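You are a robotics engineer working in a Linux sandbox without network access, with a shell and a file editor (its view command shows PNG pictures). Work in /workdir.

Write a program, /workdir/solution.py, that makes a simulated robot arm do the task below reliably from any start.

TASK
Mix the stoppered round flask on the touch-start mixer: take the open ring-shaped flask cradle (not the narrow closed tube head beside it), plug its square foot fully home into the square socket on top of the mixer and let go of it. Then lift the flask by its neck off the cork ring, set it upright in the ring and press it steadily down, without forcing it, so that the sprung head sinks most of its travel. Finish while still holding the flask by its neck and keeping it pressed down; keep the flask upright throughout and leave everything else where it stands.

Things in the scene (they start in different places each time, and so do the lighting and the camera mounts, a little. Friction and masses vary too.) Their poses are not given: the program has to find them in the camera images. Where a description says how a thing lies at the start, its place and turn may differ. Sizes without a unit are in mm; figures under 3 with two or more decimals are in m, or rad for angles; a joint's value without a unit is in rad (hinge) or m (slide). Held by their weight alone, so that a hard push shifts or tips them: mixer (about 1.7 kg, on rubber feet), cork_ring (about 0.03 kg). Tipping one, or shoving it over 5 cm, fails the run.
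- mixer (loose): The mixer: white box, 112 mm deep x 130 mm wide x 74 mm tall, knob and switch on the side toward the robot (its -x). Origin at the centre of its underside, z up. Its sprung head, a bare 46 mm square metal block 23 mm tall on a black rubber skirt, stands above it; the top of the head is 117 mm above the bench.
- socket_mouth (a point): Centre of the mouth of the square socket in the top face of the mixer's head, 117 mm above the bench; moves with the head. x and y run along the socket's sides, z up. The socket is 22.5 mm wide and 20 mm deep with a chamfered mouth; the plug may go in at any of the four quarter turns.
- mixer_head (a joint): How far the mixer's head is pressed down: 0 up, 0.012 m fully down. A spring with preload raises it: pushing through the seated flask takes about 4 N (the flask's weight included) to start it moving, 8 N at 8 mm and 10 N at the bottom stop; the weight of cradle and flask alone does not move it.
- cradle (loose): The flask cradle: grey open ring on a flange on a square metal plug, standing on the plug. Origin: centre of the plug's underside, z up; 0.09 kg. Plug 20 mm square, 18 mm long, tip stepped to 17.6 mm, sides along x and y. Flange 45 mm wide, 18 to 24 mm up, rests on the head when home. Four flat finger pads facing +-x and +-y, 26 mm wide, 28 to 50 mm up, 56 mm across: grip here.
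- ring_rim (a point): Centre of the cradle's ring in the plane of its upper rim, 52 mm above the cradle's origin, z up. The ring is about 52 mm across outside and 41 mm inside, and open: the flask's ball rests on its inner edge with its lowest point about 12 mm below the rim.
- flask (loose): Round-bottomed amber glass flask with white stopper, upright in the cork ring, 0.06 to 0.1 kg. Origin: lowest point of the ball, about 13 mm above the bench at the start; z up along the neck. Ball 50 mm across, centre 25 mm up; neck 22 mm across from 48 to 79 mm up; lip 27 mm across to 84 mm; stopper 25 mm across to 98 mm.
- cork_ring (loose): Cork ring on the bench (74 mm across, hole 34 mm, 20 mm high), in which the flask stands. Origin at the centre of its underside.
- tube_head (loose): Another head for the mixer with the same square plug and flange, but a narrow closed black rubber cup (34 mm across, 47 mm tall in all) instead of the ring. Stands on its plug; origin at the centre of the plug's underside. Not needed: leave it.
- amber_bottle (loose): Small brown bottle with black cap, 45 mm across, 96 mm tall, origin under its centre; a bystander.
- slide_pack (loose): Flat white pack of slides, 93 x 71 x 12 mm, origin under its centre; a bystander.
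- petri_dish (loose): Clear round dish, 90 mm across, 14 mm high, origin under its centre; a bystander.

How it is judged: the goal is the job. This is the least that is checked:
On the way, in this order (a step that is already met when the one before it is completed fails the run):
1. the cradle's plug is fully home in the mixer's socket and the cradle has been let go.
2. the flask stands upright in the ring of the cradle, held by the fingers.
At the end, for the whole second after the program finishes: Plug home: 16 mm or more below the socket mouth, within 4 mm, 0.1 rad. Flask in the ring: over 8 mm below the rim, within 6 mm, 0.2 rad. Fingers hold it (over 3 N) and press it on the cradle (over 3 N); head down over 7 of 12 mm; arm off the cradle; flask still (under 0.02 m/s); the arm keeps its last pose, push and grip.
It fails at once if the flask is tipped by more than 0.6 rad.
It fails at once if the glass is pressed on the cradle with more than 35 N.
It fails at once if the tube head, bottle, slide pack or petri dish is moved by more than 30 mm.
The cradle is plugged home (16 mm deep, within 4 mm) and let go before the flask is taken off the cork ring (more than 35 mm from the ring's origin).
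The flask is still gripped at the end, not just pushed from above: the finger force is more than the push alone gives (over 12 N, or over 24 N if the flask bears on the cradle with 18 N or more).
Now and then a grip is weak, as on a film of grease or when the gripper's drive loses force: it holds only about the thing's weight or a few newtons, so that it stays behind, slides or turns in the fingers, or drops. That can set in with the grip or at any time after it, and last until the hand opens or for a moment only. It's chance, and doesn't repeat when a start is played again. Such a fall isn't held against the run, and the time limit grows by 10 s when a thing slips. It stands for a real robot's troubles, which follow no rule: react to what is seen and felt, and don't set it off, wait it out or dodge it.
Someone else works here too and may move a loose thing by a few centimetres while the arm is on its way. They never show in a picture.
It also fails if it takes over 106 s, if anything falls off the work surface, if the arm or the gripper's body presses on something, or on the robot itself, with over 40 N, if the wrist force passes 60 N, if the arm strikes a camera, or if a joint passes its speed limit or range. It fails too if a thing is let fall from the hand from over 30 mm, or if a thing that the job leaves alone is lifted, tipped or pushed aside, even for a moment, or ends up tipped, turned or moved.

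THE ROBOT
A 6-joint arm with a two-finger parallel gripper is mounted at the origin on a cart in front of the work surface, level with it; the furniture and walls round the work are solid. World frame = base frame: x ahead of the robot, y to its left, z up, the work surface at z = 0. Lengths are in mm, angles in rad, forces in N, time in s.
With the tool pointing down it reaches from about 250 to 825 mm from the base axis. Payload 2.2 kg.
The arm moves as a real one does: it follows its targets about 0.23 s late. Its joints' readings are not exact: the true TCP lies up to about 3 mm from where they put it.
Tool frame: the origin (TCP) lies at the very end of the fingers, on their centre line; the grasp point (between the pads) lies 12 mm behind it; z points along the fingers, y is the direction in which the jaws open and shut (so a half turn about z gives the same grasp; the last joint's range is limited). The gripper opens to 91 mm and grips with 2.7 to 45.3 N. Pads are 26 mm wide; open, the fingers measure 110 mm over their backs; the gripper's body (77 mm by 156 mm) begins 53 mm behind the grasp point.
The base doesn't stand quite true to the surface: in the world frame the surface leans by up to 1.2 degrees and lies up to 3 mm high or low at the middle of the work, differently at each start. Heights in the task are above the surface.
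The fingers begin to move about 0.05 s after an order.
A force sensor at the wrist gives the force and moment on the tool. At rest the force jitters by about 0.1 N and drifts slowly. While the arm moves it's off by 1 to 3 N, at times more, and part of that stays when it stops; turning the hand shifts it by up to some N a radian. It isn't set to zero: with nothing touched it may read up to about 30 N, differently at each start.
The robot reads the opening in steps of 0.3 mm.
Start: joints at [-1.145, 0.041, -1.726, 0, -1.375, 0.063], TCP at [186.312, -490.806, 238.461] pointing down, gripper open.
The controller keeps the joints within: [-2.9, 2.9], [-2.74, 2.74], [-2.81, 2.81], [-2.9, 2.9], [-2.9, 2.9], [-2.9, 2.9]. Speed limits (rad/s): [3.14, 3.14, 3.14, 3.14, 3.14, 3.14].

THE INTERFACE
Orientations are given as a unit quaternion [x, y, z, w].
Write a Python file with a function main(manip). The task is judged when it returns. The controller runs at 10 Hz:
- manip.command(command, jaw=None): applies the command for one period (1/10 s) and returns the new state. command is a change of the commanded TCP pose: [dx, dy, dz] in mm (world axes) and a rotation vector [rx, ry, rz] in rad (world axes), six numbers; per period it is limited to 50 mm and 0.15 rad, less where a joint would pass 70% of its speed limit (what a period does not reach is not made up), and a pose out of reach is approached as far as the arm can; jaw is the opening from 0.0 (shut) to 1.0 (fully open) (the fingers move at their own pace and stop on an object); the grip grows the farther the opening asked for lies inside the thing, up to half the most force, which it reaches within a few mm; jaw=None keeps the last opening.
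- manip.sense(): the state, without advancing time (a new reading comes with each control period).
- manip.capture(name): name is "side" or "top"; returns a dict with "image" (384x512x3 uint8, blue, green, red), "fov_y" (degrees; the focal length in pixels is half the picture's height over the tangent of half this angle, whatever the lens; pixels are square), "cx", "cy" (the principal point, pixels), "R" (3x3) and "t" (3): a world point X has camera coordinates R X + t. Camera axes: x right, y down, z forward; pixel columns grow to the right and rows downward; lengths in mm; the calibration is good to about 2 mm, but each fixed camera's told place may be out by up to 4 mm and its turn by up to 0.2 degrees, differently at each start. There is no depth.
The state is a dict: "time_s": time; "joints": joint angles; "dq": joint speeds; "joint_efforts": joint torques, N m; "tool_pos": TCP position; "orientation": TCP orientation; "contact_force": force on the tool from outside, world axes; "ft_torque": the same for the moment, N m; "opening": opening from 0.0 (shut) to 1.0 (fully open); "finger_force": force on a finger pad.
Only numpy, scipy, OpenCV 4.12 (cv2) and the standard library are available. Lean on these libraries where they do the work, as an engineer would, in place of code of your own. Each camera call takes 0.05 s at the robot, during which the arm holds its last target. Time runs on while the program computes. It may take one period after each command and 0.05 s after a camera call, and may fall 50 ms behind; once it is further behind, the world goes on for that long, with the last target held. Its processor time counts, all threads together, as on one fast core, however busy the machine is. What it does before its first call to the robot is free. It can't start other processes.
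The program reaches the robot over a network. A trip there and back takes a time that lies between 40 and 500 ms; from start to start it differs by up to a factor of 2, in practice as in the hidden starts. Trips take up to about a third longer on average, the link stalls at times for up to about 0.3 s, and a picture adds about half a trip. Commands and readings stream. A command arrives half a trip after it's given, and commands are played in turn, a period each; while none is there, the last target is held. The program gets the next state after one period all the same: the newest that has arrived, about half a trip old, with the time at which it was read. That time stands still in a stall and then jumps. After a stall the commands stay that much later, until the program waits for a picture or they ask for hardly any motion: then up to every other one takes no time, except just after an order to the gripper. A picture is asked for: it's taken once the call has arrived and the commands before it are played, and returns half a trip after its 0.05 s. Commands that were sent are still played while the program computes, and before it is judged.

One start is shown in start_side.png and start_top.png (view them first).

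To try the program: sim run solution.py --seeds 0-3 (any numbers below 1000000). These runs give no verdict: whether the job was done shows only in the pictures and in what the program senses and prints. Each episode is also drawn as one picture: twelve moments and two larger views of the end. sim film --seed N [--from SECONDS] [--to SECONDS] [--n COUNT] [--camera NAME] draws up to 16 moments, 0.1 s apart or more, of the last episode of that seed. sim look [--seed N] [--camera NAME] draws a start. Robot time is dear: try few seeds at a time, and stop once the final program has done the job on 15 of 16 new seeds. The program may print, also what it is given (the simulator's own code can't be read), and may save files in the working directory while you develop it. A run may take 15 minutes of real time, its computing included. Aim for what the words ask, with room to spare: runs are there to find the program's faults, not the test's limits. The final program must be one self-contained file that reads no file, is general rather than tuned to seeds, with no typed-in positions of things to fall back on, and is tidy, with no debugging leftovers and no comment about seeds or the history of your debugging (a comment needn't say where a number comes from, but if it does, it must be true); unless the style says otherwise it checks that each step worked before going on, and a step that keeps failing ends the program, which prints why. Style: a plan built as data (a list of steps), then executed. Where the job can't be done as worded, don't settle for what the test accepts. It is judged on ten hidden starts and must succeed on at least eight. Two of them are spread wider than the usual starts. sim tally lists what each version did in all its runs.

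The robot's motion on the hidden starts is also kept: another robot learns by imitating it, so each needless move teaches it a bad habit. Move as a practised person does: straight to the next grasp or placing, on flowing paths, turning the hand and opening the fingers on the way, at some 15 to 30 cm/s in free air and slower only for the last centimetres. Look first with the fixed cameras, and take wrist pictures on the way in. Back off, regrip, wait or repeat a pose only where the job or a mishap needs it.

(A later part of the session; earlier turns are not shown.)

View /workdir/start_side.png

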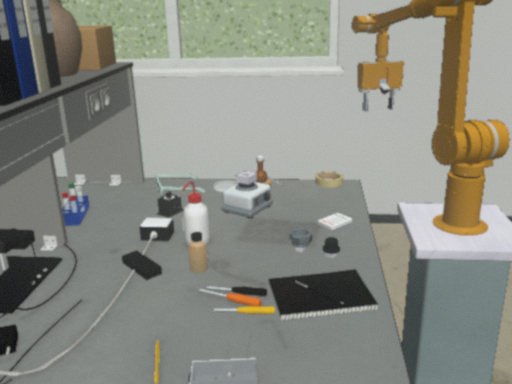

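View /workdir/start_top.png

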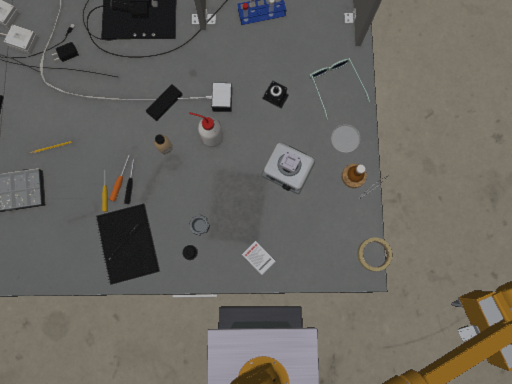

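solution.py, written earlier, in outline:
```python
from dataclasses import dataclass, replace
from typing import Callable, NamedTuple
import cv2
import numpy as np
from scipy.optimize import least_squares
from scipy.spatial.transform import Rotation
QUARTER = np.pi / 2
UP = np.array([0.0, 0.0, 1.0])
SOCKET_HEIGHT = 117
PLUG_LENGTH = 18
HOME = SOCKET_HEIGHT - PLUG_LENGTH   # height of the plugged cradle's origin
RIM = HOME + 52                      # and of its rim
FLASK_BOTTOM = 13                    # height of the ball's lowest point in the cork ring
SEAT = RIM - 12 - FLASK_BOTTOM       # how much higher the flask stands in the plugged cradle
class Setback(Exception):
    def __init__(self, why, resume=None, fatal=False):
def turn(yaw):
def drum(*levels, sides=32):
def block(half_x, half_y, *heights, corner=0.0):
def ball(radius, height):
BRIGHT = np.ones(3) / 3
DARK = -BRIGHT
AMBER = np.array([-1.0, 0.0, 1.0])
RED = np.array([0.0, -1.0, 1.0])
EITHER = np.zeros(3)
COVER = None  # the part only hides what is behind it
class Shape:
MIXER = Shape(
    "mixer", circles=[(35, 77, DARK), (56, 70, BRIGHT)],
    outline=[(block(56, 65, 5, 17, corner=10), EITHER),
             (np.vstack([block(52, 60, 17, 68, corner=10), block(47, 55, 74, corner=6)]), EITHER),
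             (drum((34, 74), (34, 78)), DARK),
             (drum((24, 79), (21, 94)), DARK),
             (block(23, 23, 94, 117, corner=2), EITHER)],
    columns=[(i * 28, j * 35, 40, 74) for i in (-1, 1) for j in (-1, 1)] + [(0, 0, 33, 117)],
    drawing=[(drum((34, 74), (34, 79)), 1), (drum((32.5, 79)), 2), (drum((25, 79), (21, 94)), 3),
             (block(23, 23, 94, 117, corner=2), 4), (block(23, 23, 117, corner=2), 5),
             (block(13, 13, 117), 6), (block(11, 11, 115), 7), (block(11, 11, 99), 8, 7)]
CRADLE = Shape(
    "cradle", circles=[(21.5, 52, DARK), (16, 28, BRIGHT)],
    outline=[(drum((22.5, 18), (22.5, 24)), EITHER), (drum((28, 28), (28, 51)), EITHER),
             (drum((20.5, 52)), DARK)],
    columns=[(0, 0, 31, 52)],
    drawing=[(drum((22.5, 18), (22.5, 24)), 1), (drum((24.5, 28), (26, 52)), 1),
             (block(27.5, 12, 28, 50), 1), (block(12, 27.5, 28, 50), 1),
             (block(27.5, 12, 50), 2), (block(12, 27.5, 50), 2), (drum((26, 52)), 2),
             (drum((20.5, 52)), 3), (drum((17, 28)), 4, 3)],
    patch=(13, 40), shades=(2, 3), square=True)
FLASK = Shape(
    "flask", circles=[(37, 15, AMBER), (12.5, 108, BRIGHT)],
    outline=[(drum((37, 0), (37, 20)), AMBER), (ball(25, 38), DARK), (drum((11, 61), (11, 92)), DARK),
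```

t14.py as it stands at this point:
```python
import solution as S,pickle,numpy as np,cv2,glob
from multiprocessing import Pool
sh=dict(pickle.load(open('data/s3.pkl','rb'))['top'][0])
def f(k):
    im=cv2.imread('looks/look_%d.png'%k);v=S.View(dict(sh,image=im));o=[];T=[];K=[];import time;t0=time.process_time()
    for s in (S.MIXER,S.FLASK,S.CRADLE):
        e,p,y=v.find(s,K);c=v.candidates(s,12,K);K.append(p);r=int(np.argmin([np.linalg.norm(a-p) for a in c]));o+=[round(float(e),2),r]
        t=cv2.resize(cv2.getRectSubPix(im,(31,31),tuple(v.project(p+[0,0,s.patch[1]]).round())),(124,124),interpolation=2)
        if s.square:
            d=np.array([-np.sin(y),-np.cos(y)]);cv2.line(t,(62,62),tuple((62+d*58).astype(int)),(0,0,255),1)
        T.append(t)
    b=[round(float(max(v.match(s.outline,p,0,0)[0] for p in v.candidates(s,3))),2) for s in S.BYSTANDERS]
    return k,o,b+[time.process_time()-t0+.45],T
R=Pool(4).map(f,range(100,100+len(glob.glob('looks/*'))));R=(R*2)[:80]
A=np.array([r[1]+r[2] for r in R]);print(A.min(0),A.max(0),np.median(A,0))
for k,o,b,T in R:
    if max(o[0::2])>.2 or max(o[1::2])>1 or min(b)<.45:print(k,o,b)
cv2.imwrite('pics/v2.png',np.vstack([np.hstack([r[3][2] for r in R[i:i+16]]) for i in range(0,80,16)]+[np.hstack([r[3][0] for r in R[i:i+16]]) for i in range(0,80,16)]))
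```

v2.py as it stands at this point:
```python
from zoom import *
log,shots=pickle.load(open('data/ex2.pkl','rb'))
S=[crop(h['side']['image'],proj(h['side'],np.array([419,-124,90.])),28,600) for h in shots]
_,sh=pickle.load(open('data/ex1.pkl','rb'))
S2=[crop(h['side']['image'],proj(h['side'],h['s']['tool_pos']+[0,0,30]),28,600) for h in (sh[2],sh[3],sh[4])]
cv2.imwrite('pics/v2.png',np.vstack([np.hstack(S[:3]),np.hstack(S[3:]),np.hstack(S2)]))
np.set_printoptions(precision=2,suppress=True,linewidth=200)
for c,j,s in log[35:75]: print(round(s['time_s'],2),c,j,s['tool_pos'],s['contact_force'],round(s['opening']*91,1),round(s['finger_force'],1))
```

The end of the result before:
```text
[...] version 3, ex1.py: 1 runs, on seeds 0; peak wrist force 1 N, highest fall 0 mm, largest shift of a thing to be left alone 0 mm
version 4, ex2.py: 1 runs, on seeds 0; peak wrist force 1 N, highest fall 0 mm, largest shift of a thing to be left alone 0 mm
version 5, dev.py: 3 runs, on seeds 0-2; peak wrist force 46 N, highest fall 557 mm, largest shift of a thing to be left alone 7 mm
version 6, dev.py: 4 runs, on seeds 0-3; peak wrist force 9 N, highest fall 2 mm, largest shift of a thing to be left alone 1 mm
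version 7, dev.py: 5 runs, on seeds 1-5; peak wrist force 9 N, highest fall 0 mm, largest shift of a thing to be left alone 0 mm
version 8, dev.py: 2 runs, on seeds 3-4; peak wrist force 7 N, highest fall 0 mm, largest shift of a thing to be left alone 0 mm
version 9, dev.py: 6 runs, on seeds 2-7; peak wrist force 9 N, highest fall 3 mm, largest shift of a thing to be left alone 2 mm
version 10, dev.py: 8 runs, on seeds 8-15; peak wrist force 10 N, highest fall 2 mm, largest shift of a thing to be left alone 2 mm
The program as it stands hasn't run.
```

```bash
cd /workdir && sed -n 270,600p solution.py
```

```text
            mask = cv2.fillConvexPoly(np.zeros_like(tones), hull, 1, shift=4) > 0
            tones[mask & (tones == under[0]) if under else mask] = tone
        layers = [cv2.resize((tones == k).astype(np.float32), (n, n), interpolation=cv2.INTER_AREA)
                  for k in range(max(part[1] for part in shape.drawing) + 1)]
        v, u = np.mgrid[-1:1:n * 1j, -1:1:n * 1j]
        inside = np.hypot(u, v) < 1
        basis = np.dstack([cv2.GaussianBlur(layer, (0, 0), 0.55) for layer in layers] + [u, v])
        A = basis[inside]
        colours = np.linalg.solve(A.T @ A + 1e-3 * np.eye(A.shape[1]), A.T @ patch[inside])
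        drawn = basis @ colours
        rest = (patch - drawn)[inside].ravel()
        slope = np.stack([np.gradient(drawn, axis=k)[inside].ravel() for k in (1, 0)], 1)
        shift = np.clip(-np.linalg.lstsq(slope, rest, rcond=None)[0], -1.5, 1.5)
        misfit = np.mean((rest + slope @ shift) ** 2) / (patch[inside].var(0).mean() + 1e-6)
        light, dark = colours[list(shape.shades)].mean(1)
        return misfit + (light < dark + 8), self.on_bench(self.project(pos) + shift)

    def fit(self, shape, pos):
        """Fit a thing's drawing near `pos`: (misfit, bench position, yaw)."""
        yaw = 0.0
        if shape.square:
            for offsets in (np.arange(-5, 5) * QUARTER / 10, np.arange(-2, 3) * 0.04, np.arange(-1, 2) * 0.02):
                fits = [self.compare(shape, pos, yaw + d) for d in offsets]
                best = np.argmin([misfit for misfit, _ in fits])
                pos, yaw = fits[best][1], yaw + offsets[best]
            yaw = max((yaw, yaw + QUARTER), key=lambda a: self.match(shape.outline, pos, a, 0)[0])
        return *self.compare(shape, self.compare(shape, pos, yaw)[1], yaw), yaw

    def find(self, shape, taken=()):
        """Find a thing from above, away from the `taken` places: (misfit, bench position, yaw)."""
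        best = (np.inf, None, None)
        for pos in self.candidates(shape, 6, taken):
            misfit, pos = self.compare(shape, self.compare(shape, pos, 0.0)[1], 0.0)
            if misfit < min(best[0] + 0.3, 0.8):
                best = min(best, self.fit(shape, pos), key=lambda fit: fit[0])
            if best[0] < 0.14:
                break
        return best


class Sighting(NamedTuple):
    pixels: dict    # by camera: where it shows the thing's origin
    yaw: float
    views: dict     # by camera: the picture it was seen in


class Scene:
    """What is known of the things, in the frame of the arm's readings."""

    def __init__(self, manip):
        self.manip = manip
        self.views = {}       # latest picture by camera
        self.hand = {}        # by camera: (pixel offset of the hand from its reading, its depth)
        self.seen = {}        # Sighting by shape
        self.mixer = MIXER    # LOADED_MIXER once the cradle is in
        self.bystanders = []  # (shape, position)
        self.side_offset = None

    def capture(self, *cameras):
        for camera in cameras:
            self.views[camera] = View(self.manip.capture(camera))

    def hand_shift(self, camera, tcp, yaw):
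        """How many pixels the latest picture shows the hand away from where the arm reads it."""
        support, shift = self.views[camera].match(HAND, tcp, yaw, 9)
        if support < 0.2:
            raise Setback(f"the {camera} camera does not show the hand where it should be")
        return shift

    def align(self, camera, tcp, yaw):
        self.hand[camera] = self.hand_shift(camera, tcp, yaw), self.views[camera].depth(tcp + 140 * UP)

    def expect(self, camera, point):
        """Pixel at which a camera shows a point of the arm's frame."""
        view = self.views[camera]
        shift, depth = self.hand.get(camera, (np.zeros(2), 1.0))
        # Of a camera's error, the turn is the same at any depth and the shift shrinks with it.
        return view.project(point) + shift * np.sqrt(depth / view.depth(point))

    def side_outline(self, shape, pos, yaw):
        """The outline of a thing, covered by the mixer if that stands between it and the side camera."""
        if shape in (MIXER, LOADED_MIXER):
            return shape.outline
        side, mixer = self.views["side"], self.seen[self.mixer]
        at = side.on_bench(mixer.pixels["side"])
        if side.depth(at) > side.depth(pos):
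            return shape.outline
        return shape.outline + [((corners @ turn(mixer.yaw).T + at - pos) @ turn(yaw), COVER)
                                for corners, _ in self.mixer.outline]

    def sight(self, shape):
        """Find a thing in the latest two pictures; false if it is not clearly there."""
        top, side = self.views["top"], self.views["side"]
        taken = [top.on_bench(s.pixels["top"]) for other, s in self.seen.items() if other is not shape]
        misfit, pos, yaw = top.find(shape, taken)
        if misfit > 0.42:
            return False
        if self.side_offset is None:
            self.side_offset = side.match(shape.outline, pos, yaw, 9)[1]
        guess = side.on_bench(side.project(pos) + self.side_offset)
        support, shift = side.match(self.side_outline(shape, guess, yaw), guess, yaw, 3)
        if support < 0.15:
            shift = np.zeros(2)   # hidden from the side: it stands on the same bench as the mixer
        self.seen[shape] = Sighting({"top": top.project(pos), "side": side.project(guess) + shift},
                                    yaw, dict(self.views))
        return True

    def note_bystanders(self):
        top = self.views["top"]
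        for shape in BYSTANDERS:
            fits = [(top.match(shape.outline, p, 0, 0)[0], p) for p in top.candidates(shape, 3)]
            support, pos = max(fits, key=lambda fit: fit[0])
            if support > 0.4:
                self.bystanders.append((shape, pos))

    def follow(self, shape):
        """Follow a thing into the latest pictures: how far it has moved, or None if it is lost."""
        pixels, yaw, before = self.seen[shape]
        pos = {camera: before[camera].on_bench(pixel) for camera, pixel in pixels.items()}
        parts = self.side_outline(shape, pos["side"], yaw)
        side = self.views["side"].likeness(before["side"], parts, pos["side"], yaw, shape.patch[1])
        share, shift = best_shift(side, (54, 3), (3, 1))
        if share > 0.5 and np.abs(shift * [1, 0.4]).max() < 1.5:
            return 0.0
        self.capture("top")
        top = self.views["top"].likeness(before["top"], shape.outline, pos["top"], yaw, shape.patch[1])
        _, shift = best_shift(lambda shifts: side(shifts) + top(shifts), (54, 3), (3, 1), (0.75, 0.25))
        if max(side(shift[None]), top(shift[None])) < 0.45:
            return None
        pixels = {camera: before[camera].project(p + np.r_[shift, 0]) for camera, p in pos.items()}
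        self.seen[shape] = Sighting(pixels, yaw, dict(self.views))
        return np.linalg.norm(shift)

    def position(self, shape):
        """Triangulate a thing's origin."""
        pixels = self.seen[shape].pixels
        return least_squares(lambda p: np.concatenate([self.expect(c, p) - pixels[c] for c in pixels]),
                             self.views["top"].on_bench(pixels["top"])).x

    def sag(self, parts, pos, yaw, offset, reach):
        """How far below `pos` the side picture shows `parts`; 0 unless that fits clearly better."""
        side = self.views["side"]
        pos = pos + side.on_bench(side.project(pos * [1, 1, 0]) + offset) - pos * [1, 1, 0]
        fits = {drop: side.match(parts, pos - drop * UP, yaw, 0)[0] for drop in range(*reach, 3)}
        drop = max(fits, key=fits.get)
        return drop if fits[drop] > 1.2 * fits[0] else 0

    def plugged(self):
        """Note that the cradle has become part of the mixer."""
        self.seen.pop(CRADLE, None)
        self.seen.setdefault(LOADED_MIXER, self.seen.pop(MIXER))
        self.mixer = LOADED_MIXER

    def columns(self, but=None):
        """Upright cylinders (x, y, radius, height) round the things on the bench."""
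        placed = [(shape, pos, 0.0) for shape, pos in self.bystanders]
        placed += [(shape, self.position(shape), s.yaw) for shape, s in self.seen.items() if shape is not but]
        return np.array([(*(pos + turn(yaw) @ [x, y, 0])[:2], r, h)
                         for shape, pos, yaw in placed for x, y, r, h in shape.columns])


# ------------------------------------------------------------------ moving

def within_range(yaws, pos, limit):
    """Those turns of the hand over `pos` that keep the last joint within about `limit`."""
    return yaws[np.abs(yaws - np.arctan2(pos[1], pos[0])) < limit]


class Arm:
    """Keeps the commanded pose and the latest reading."""
    OPEN = 91.0

    def __init__(self, manip):
        self.manip = manip
        self.state = manip.sense()
        self.felt = []   # force and moment (N, N mm) of every period
        self.target = self.pos.copy()
        axes = Rotation.from_quat(self.state["orientation"]).as_matrix()
        self.yaw = np.arctan2(axes[1, 0], axes[0, 0])

    @property
    def pos(self):
        return np.asarray(self.state["tool_pos"], float)

    @property
    def force(self):
        return np.asarray(self.state["contact_force"], float)

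    @property
    def opening(self):
        return self.state["opening"] * self.OPEN

    @property
    def squeeze(self):
        return self.state["finger_force"]

    def refresh(self):
        self.state = self.manip.sense()

    def step(self, target=None, yaw=None, jaw=None):
        """One control period; what is not given stays as it is."""
        target = self.target if target is None else np.array(target, float)
        yaw = self.yaw if yaw is None else yaw
        self.state = self.manip.command([*(target - self.target), 0, 0, yaw - self.yaw],
                                        None if jaw is None else jaw / self.OPEN)
        self.target, self.yaw = target, yaw
        self.felt.append(np.r_[self.force, 1000 * np.asarray(self.state["ft_torque"])])

    def hold(self, periods):
        """Stay put; returns the mean force and moment of the last four periods."""
        for _ in range(periods):
            self.step()
        return np.mean(self.felt[-4:], 0)

    def until(self, done, periods, jaw=None):
        """Stay put until `done()`, for at most `periods`; returns whether it came true."""
        for _ in range(periods):
            self.step(jaw=jaw)
            if done():
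                return True
        return False

    def move(self, *points, drop=0.0, yaw=None, jaw=None, speed=280.0, accel=600.0, watch=None):
        """Flow through `points` with rounded corners and then `drop` straight down.

        The hand turns on the way and `watch` runs every period. Wider fingers are ordered
        at once, narrower ones only when half of the way is behind.
        """
        corners = [self.target, *map(np.asarray, points)]
        path, u = [corners[0]], np.linspace(0, 1, 20)[:, None]
        for a, b, c in zip(corners, corners[1:], corners[2:]):
            enter, leave = (b + d * min(0.5 + 0.4 * end, 60 / (np.linalg.norm(d) + 1e-6))
                            for d, end in ((a - b, a is corners[0]), (c - b, c is corners[-1])))
            path.extend((1 - u) ** 2 * enter + 2 * u * (1 - u) * b + u ** 2 * leave)
        path = np.array(path + [corners[-1], corners[-1] - drop * UP])
        run = np.r_[0, np.cumsum(np.linalg.norm(np.diff(path, axis=0), axis=1) + 1e-6)]
        twist = 0.0 if yaw is None else yaw - self.yaw
        peak = min(speed, np.sqrt(run[-1] * accel / 1.5))
        ramp = 1.5 * peak / accel
        duration = run[-1] / peak + ramp
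        periods = int(np.ceil(max(10 * duration, abs(twist) / 0.055)))
        t = (np.arange(periods) + 0.5) / periods * duration
        pace = np.sin(QUARTER * np.clip(np.minimum(t, duration - t) / ramp, 0, 1)) ** 2
        start, widening = self.yaw, jaw is not None and jaw > self.opening
        for share in np.cumsum(pace) / pace.sum():
            point = [np.interp(share * run[-1], run, axis) for axis in path.T]
            self.step(point, start + twist * share, jaw if widening or share > 0.5 else None)
            if watch:
                watch()


# ------------------------------------------------------------------ the job

class Grip(NamedTuple):
    shape: Shape
    width: float    # between the pads
    clear: float    # opening for going round it
    height: float   # of the fingertips above the bench
    hover: float    # of the fingertips for the last look


CRADLE_GRIP = Grip(CRADLE, width=56, clear=78, height=28, hover=88)
# The pads lie along the neck and close on its lip.
FLASK_GRIP = Grip(FLASK, width=26, clear=52, height=FLASK_BOTTOM + 57, hover=140)

FIRM = 16.0      # a sound grip's finger force is above this
TOUCH = 2.5      # upward force that means contact
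PRELOAD = 4.0    # push at which the mixer's head starts to sink
SPRING = 0.5     # N more for each mm that it sinks
SINK = 10.0      # how far to press it, of its 12 mm
GIVE = 3.0       # how far the arm stays behind its target under that push
SIDE_GIVE = 0.4  # mm the arm yields for each N from the side
LEASH = 11.0     # farthest the target may lead the last free reading: the head can take that up
FLASK_WEIGHT = 0.8
SENSOR = 180.0   # height of the force sensor above the TCP


class Job:
    """The steps of the plan and what they hand on to each other."""

    def __init__(self, manip):
        self.arm = Arm(manip)
        self.scene = Scene(manip)
        self.held = None     # Grip
        self.offset = None   # of the held thing's origin from the TCP, along the hand's x, y and up
        self.picked = None   # TCP target at which it was gripped
        self.astray = False  # the thing to pick has to be searched for
        self.rest = None     # force and moment while the held thing hangs free
        self.sure = False    # the plug was felt to go home
        self.seat = None     # TCP position at which the flask meets the ring

    # -- helpers

    def travel(self, goal, yaw, drop, hang=0.0, **options):
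        """Arc over whatever stands on the way and come down onto `goal`; `hang` is the load's length.

        A goal close by is reached directly. Returns whether the hand came down onto it.
        """
        start = self.arm.target
        way = (goal - start)[:2]
        if np.linalg.norm(way) < 8 or np.linalg.norm(way) < 60 and start[2] > goal[2] - 10:
            self.arm.move(goal, yaw=yaw, **options)
            return False
        columns = self.scene.columns(but=self.held and self.held.shape)
        share = np.clip((columns[:, :2] - start[:2]) @ way / (way @ way), 0, 1)
        gap = np.linalg.norm(start[:2] + share[:, None] * way - columns[:, :2], axis=1) - columns[:, 2]
        level = max(goal[2] + drop + 30, *(columns[gap < 70, 3] + hang + 30), *(columns[gap < 110, 3] - 35))
        vias = [np.r_[start[:2], level]] if start[2] < level else []
        self.arm.move(*vias, np.r_[goal[:2], level], goal + drop * UP, drop=drop, yaw=yaw, **options)
        return True

    def best_yaw(self, grip, pos):
        """The hand's turn that leaves room round a thing and needs the least turning."""
        if grip.shape.square:
            yaws = self.scene.seen[grip.shape].yaw + QUARTER * np.arange(-4, 5)
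        else:
            yaws = self.arm.yaw + 0.2 * np.arange(-16, 17)
        columns = self.scene.columns(but=grip.shape)

        def cost(yaw):
            local = (columns[:, :2] - pos[:2]) @ turn(yaw)[:2, :2]
            room = 20.0
            for x, half_x, half_y, underside in HAND_ROOM:
                gap = np.linalg.norm(np.maximum(np.abs(local - [x, 0]) - [half_x, half_y], 0), axis=1)
                room = min([room, *(gap - columns[:, 2])[columns[:, 3] > grip.height + underside - 8]])
            return abs(yaw - self.arm.yaw) - room / 4

        return min(within_range(yaws, pos, 1.8), key=cost)

    def find_again(self, shape):
        """Step out of the top camera's way and search the bench for a thing."""
```

```bash
cd /workdir && cat > t15.py <<'E'
import solution as S,pickle,numpy as np,cv2,glob
from multiprocessing import Pool
sh=dict(pickle.load(open('data/s3.pkl','rb'))['top'][0])
def f(k):
    im=cv2.imread('looks/look_%d.png'%k);v=S.View(dict(sh,image=im));K=[]
    for s in (S.MIXER,S.FLASK):
        e,p,y=v.find(s,K);K.append(p)
    r=[]
    for i,p in enumerate(v.candidates(S.CRADLE,60,K)):
        m,p=v.compare(S.CRADLE,v.compare(S.CRADLE,p,0.)[1],0.)
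        r.append((m,i,p))
    r.sort(key=lambda a:a[0])
    fs=sorted([(*v.fit(S.CRADLE,p),i,m) for m,i,p in r[:6]],key=lambda a:a[0])
    other=[a[0] for a in fs if np.linalg.norm(a[1]-fs[0][1])>20]
    return k,K,fs[0],other[:1]
R=Pool(4).map(f,range(100,180));pickle.dump(R,open('data/truth.pkl','wb'))
T=[]
for k,K,b,o in R:
    if b[3]>1 or b[0]>.2:
        print(k,np.round(b[0],2),b[3],round(b[4],2),np.round(o,2),b[1].round(),np.linalg.norm(b[1]-K[0]).round())
        im=cv2.imread('looks/look_%d.png'%k);v=S.View(dict(sh,image=im))
        t=cv2.resize(cv2.getRectSubPix(im,(41,41),tuple(v.project(b[1]+[0,0,40]).round())),(164,164),interpolation=2);cv2.putText(t,str(k),(2,14),0,.5,(0,0,255));T.append(t)
T+=[T[0]*0]*(-len(T)%8)
cv2.imwrite('pics/v2.png',np.vstack([np.hstack(T[i:i+8]) for i in range(0,len(T),8)]))
print(min(o[0] for k,K,b,o in R if o), min(np.linalg.norm(b[1]-K[0]) for k,K,b,o in R))
E
OMP_NUM_THREADS=1 python3 t15.py
```

View /workdir/pics/v2.png

```text
103 0.1 10 0.23 [0.3] [588. 270.   0.] 276.0
105 0.23 0 0.42 [0.3] [534. 117.   0.] 178.0
106 0.08 2 0.24 [0.32] [490. 243.   0.] 343.0
107 0.11 2 0.13 [0.28] [447. 179.   0.] 280.0
111 0.23 19 0.49 [0.26] [730. 312.   0.] 396.0
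112 0.15 3 0.3 [0.32] [496. 121.   0.] 219.0
113 0.14 6 0.26 [0.29] [648. 222.   0.] 373.0
114 0.09 7 0.19 [0.32] [419. 229.   0.] 309.0
116 0.13 2 0.25 [0.33] [491. 181.   0.] 246.0
117 0.15 25 0.37 [0.25] [755. 143.   0.] 230.0
118 0.08 2 0.12 [0.31] [451. 118.   0.] 198.0
120 0.11 2 0.21 [0.29] [460. 264.   0.] 304.0
124 0.1 3 0.3 [0.28] [490. 261.   0.] 389.0
125 0.12 6 0.18 [0.3] [507. 199.   0.] 169.0
128 0.15 46 0.41 [0.16] [767. 174.   0.] 177.0
131 0.11 4 0.23 [0.3] [528. 181.   0.] 282.0
132 0.13 29 0.27 [0.29] [768. 171.   0.] 315.0
133 0.2 0 0.43 [0.28] [472. 224.   0.] 303.0
136 0.09 13 0.16 [0.3] [444. 249.   0.] 452.0
137 0.11 2 0.28 [0.31] [617. 174.   0.] 294.0
141 0.2 0 0.33 [0.31] [391. 294.   0.] 357.0
144 0.1 2 0.1 [0.29] [494. 138.   0.] 148.0
148 0.08 4 0.22 [0.26] [658. 163.   0.] 265.0
149 0.11 3 0.24 [0.28] [442. 245.   0.] 268.0
150 0.1 2 0.21 [0.31] [385. 264.   0.] 454.0
151 0.29 2 0.31 [0.3] [498. 271.   0.] 450.0
154 0.25 37 0.26 [0.28] [430. 465.   0.] 429.0
162 0.1 2 0.23 [0.3] [453. 197.   0.] 242.0
168 0.26 45 0.27 [0.28] [472. 480.   0.] 476.0
170 0.26 38 0.24 [0.27] [467. 474.   0.] 549.0
176 0.12 5 0.3 [0.3] [581. 280.   0.] 394.0
177 0.26 2 0.27 [0.32] [554. 108.   0.] 253.0
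0.1627303529818415 137.88056261568232
```

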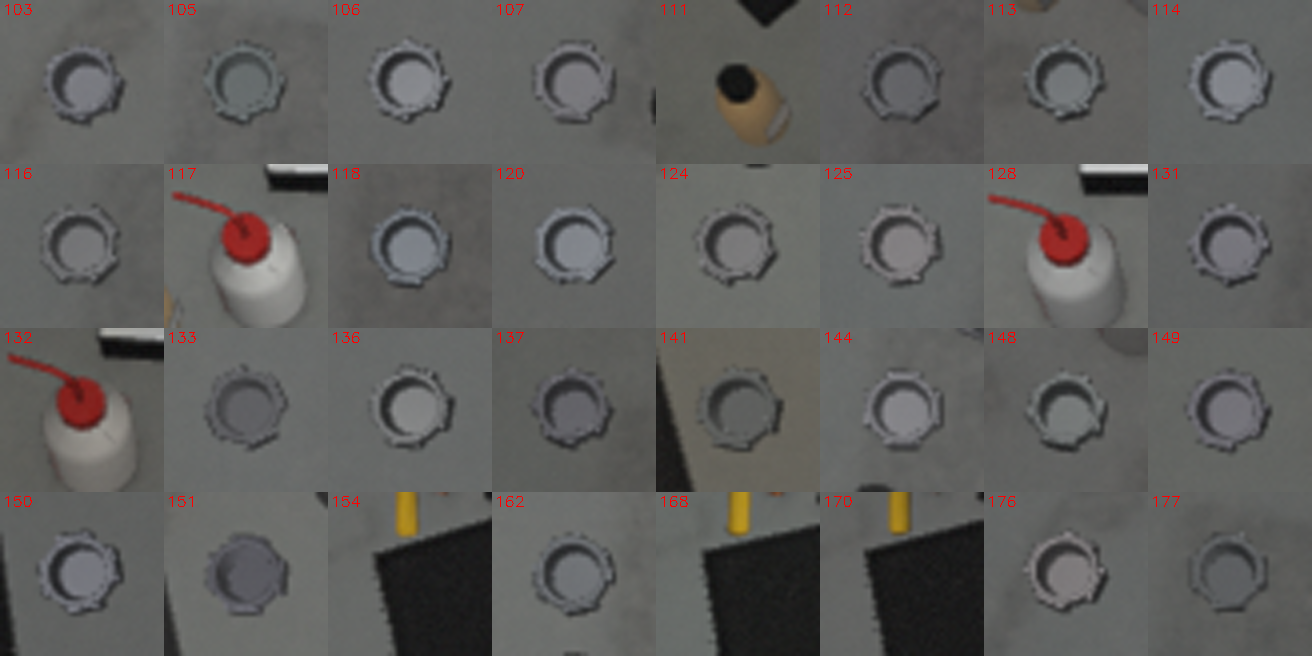

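```bash
cd /workdir && cat > t16.py <<'E'
import solution as S,pickle,numpy as np,cv2,itertools
from multiprocessing import Pool
sh=dict(pickle.load(open('data/s3.pkl','rb'))['top'][0])
R=pickle.load(open('data/truth.pkl','rb'))
def tr(a):
    k,K,b,o=a
    v=S.View(dict(sh,image=cv2.imread('looks/look_%d.png'%k)))
    if b[3]<15: return k,K,b[1],b[2]
    e,p,y=v.find(S.CRADLE,K);return k,K,p,y
TR=Pool(4).map(tr,R);pickle.dump(TR,open('data/truth2.pkl','wb'))
cell, corner, size = 2.5, np.array([250.0, -500.0]), (250, 400)
def circ(v,radius,height,contrast,c,ab=False):
    warp = v.plane(height) @ [[cell, 0, corner[0]], [0, cell, corner[1]], [0, 0, 1]]
    flat = cv2.warpPerspective(v.image @ contrast.astype(np.float32), warp, size,flags=cv2.INTER_LINEAR | cv2.WARP_INVERSE_MAP)
    slope = [cv2.Scharr(flat, -1, *d, scale=1 / 32) for d in ((1, 0), (0, 1))]
    norm = np.hypot(*slope) + c
    r = radius / cell
    v, u = np.mgrid[-int(r) - 3:int(r) + 4, -int(r) - 3:int(r) + 4]
    ring = np.exp(-(np.hypot(u, v) - r) ** 2);ring /= -r * ring.sum()
    return sum(cv2.filter2D(g / norm, -1, ring * d) for g, d in zip(slope, (u, v)))
CF=[(c,r1,h1,r2,h2,m) for c in(2,4,8) for r1,h1 in((21.5,52),(22.5,52),(22.5,45),(22,40),(23.5,52)) for r2,h2 in((16,28),(15,28),(15,35),(14,35),(16,35)) for m in(0,1)]
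def f(a):
    k,K,p,y=a;v=S.View(dict(sh,image=cv2.imread('looks/look_%d.png'%k)));C={};out=[]
    q=np.round((p[:2]-corner)/cell).astype(int)
    for c,r1,h1,r2,h2,m in CF:
        for key in((r1,h1,-1,c),(r2,h2,1,c)):
            if key not in C:C[key]=circ(v,key[0],key[1],key[2]*S.BRIGHT,c)
        A,B=C[r1,h1,-1,c],C[r2,h2,1,c]
        s=np.minimum(A,B) if m==0 else np.sqrt(np.maximum(A,0)*np.maximum(B,0))
        for pos in K: cv2.circle(s, np.round((pos[:2] - corner) / cell).astype(int), 24, -1, -1)
        t=s[q[1]-1:q[1]+2,q[0]-1:q[0]+2].max();cv2.circle(s,q,6,-1,-1)
        out.append(t/s.max())
    return out
A=np.array(Pool(4).map(f,TR))
for i in np.argsort(-np.percentile(A,3,axis=0))[:12]:print(CF[i],A[:,i].min().round(2),np.percentile(A[:,i],[5,50]).round(2),(A[:,i]<1).sum())
i=CF.index((4,21.5,52,16,28,0));print(A[:,i].min(),(A[:,i]<1).sum())
E
OMP_NUM_THREADS=1 python3 t16.py
```

```text
(2, 21.5, 52, 15, 35, 1) 1.06 [1.24 1.48] 0
(4, 22, 40, 15, 28, 1) 1.06 [1.26 1.54] 0
(4, 21.5, 52, 14, 35, 1) 1.1 [1.24 1.47] 0
(4, 22, 40, 16, 28, 1) 1.02 [1.27 1.55] 0
(8, 22, 40, 16, 28, 1) 1.01 [1.27 1.61] 0
(2, 21.5, 52, 14, 35, 1) 1.14 [1.2  1.45] 0
(8, 22, 40, 15, 28, 1) 1.06 [1.3  1.57] 0
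(2, 22, 40, 16, 28, 1) 0.97 [1.21 1.51] 2
(8, 22, 40, 15, 35, 1) 1.03 [1.18 1.49] 0
(4, 21.5, 52, 15, 35, 1) 1.05 [1.25 1.51] 0
(8, 22, 40, 14, 35, 1) 1.05 [1.2  1.43] 0
(2, 22, 40, 15, 28, 1) 0.99 [1.16 1.49] 1
0.6475918 26
```

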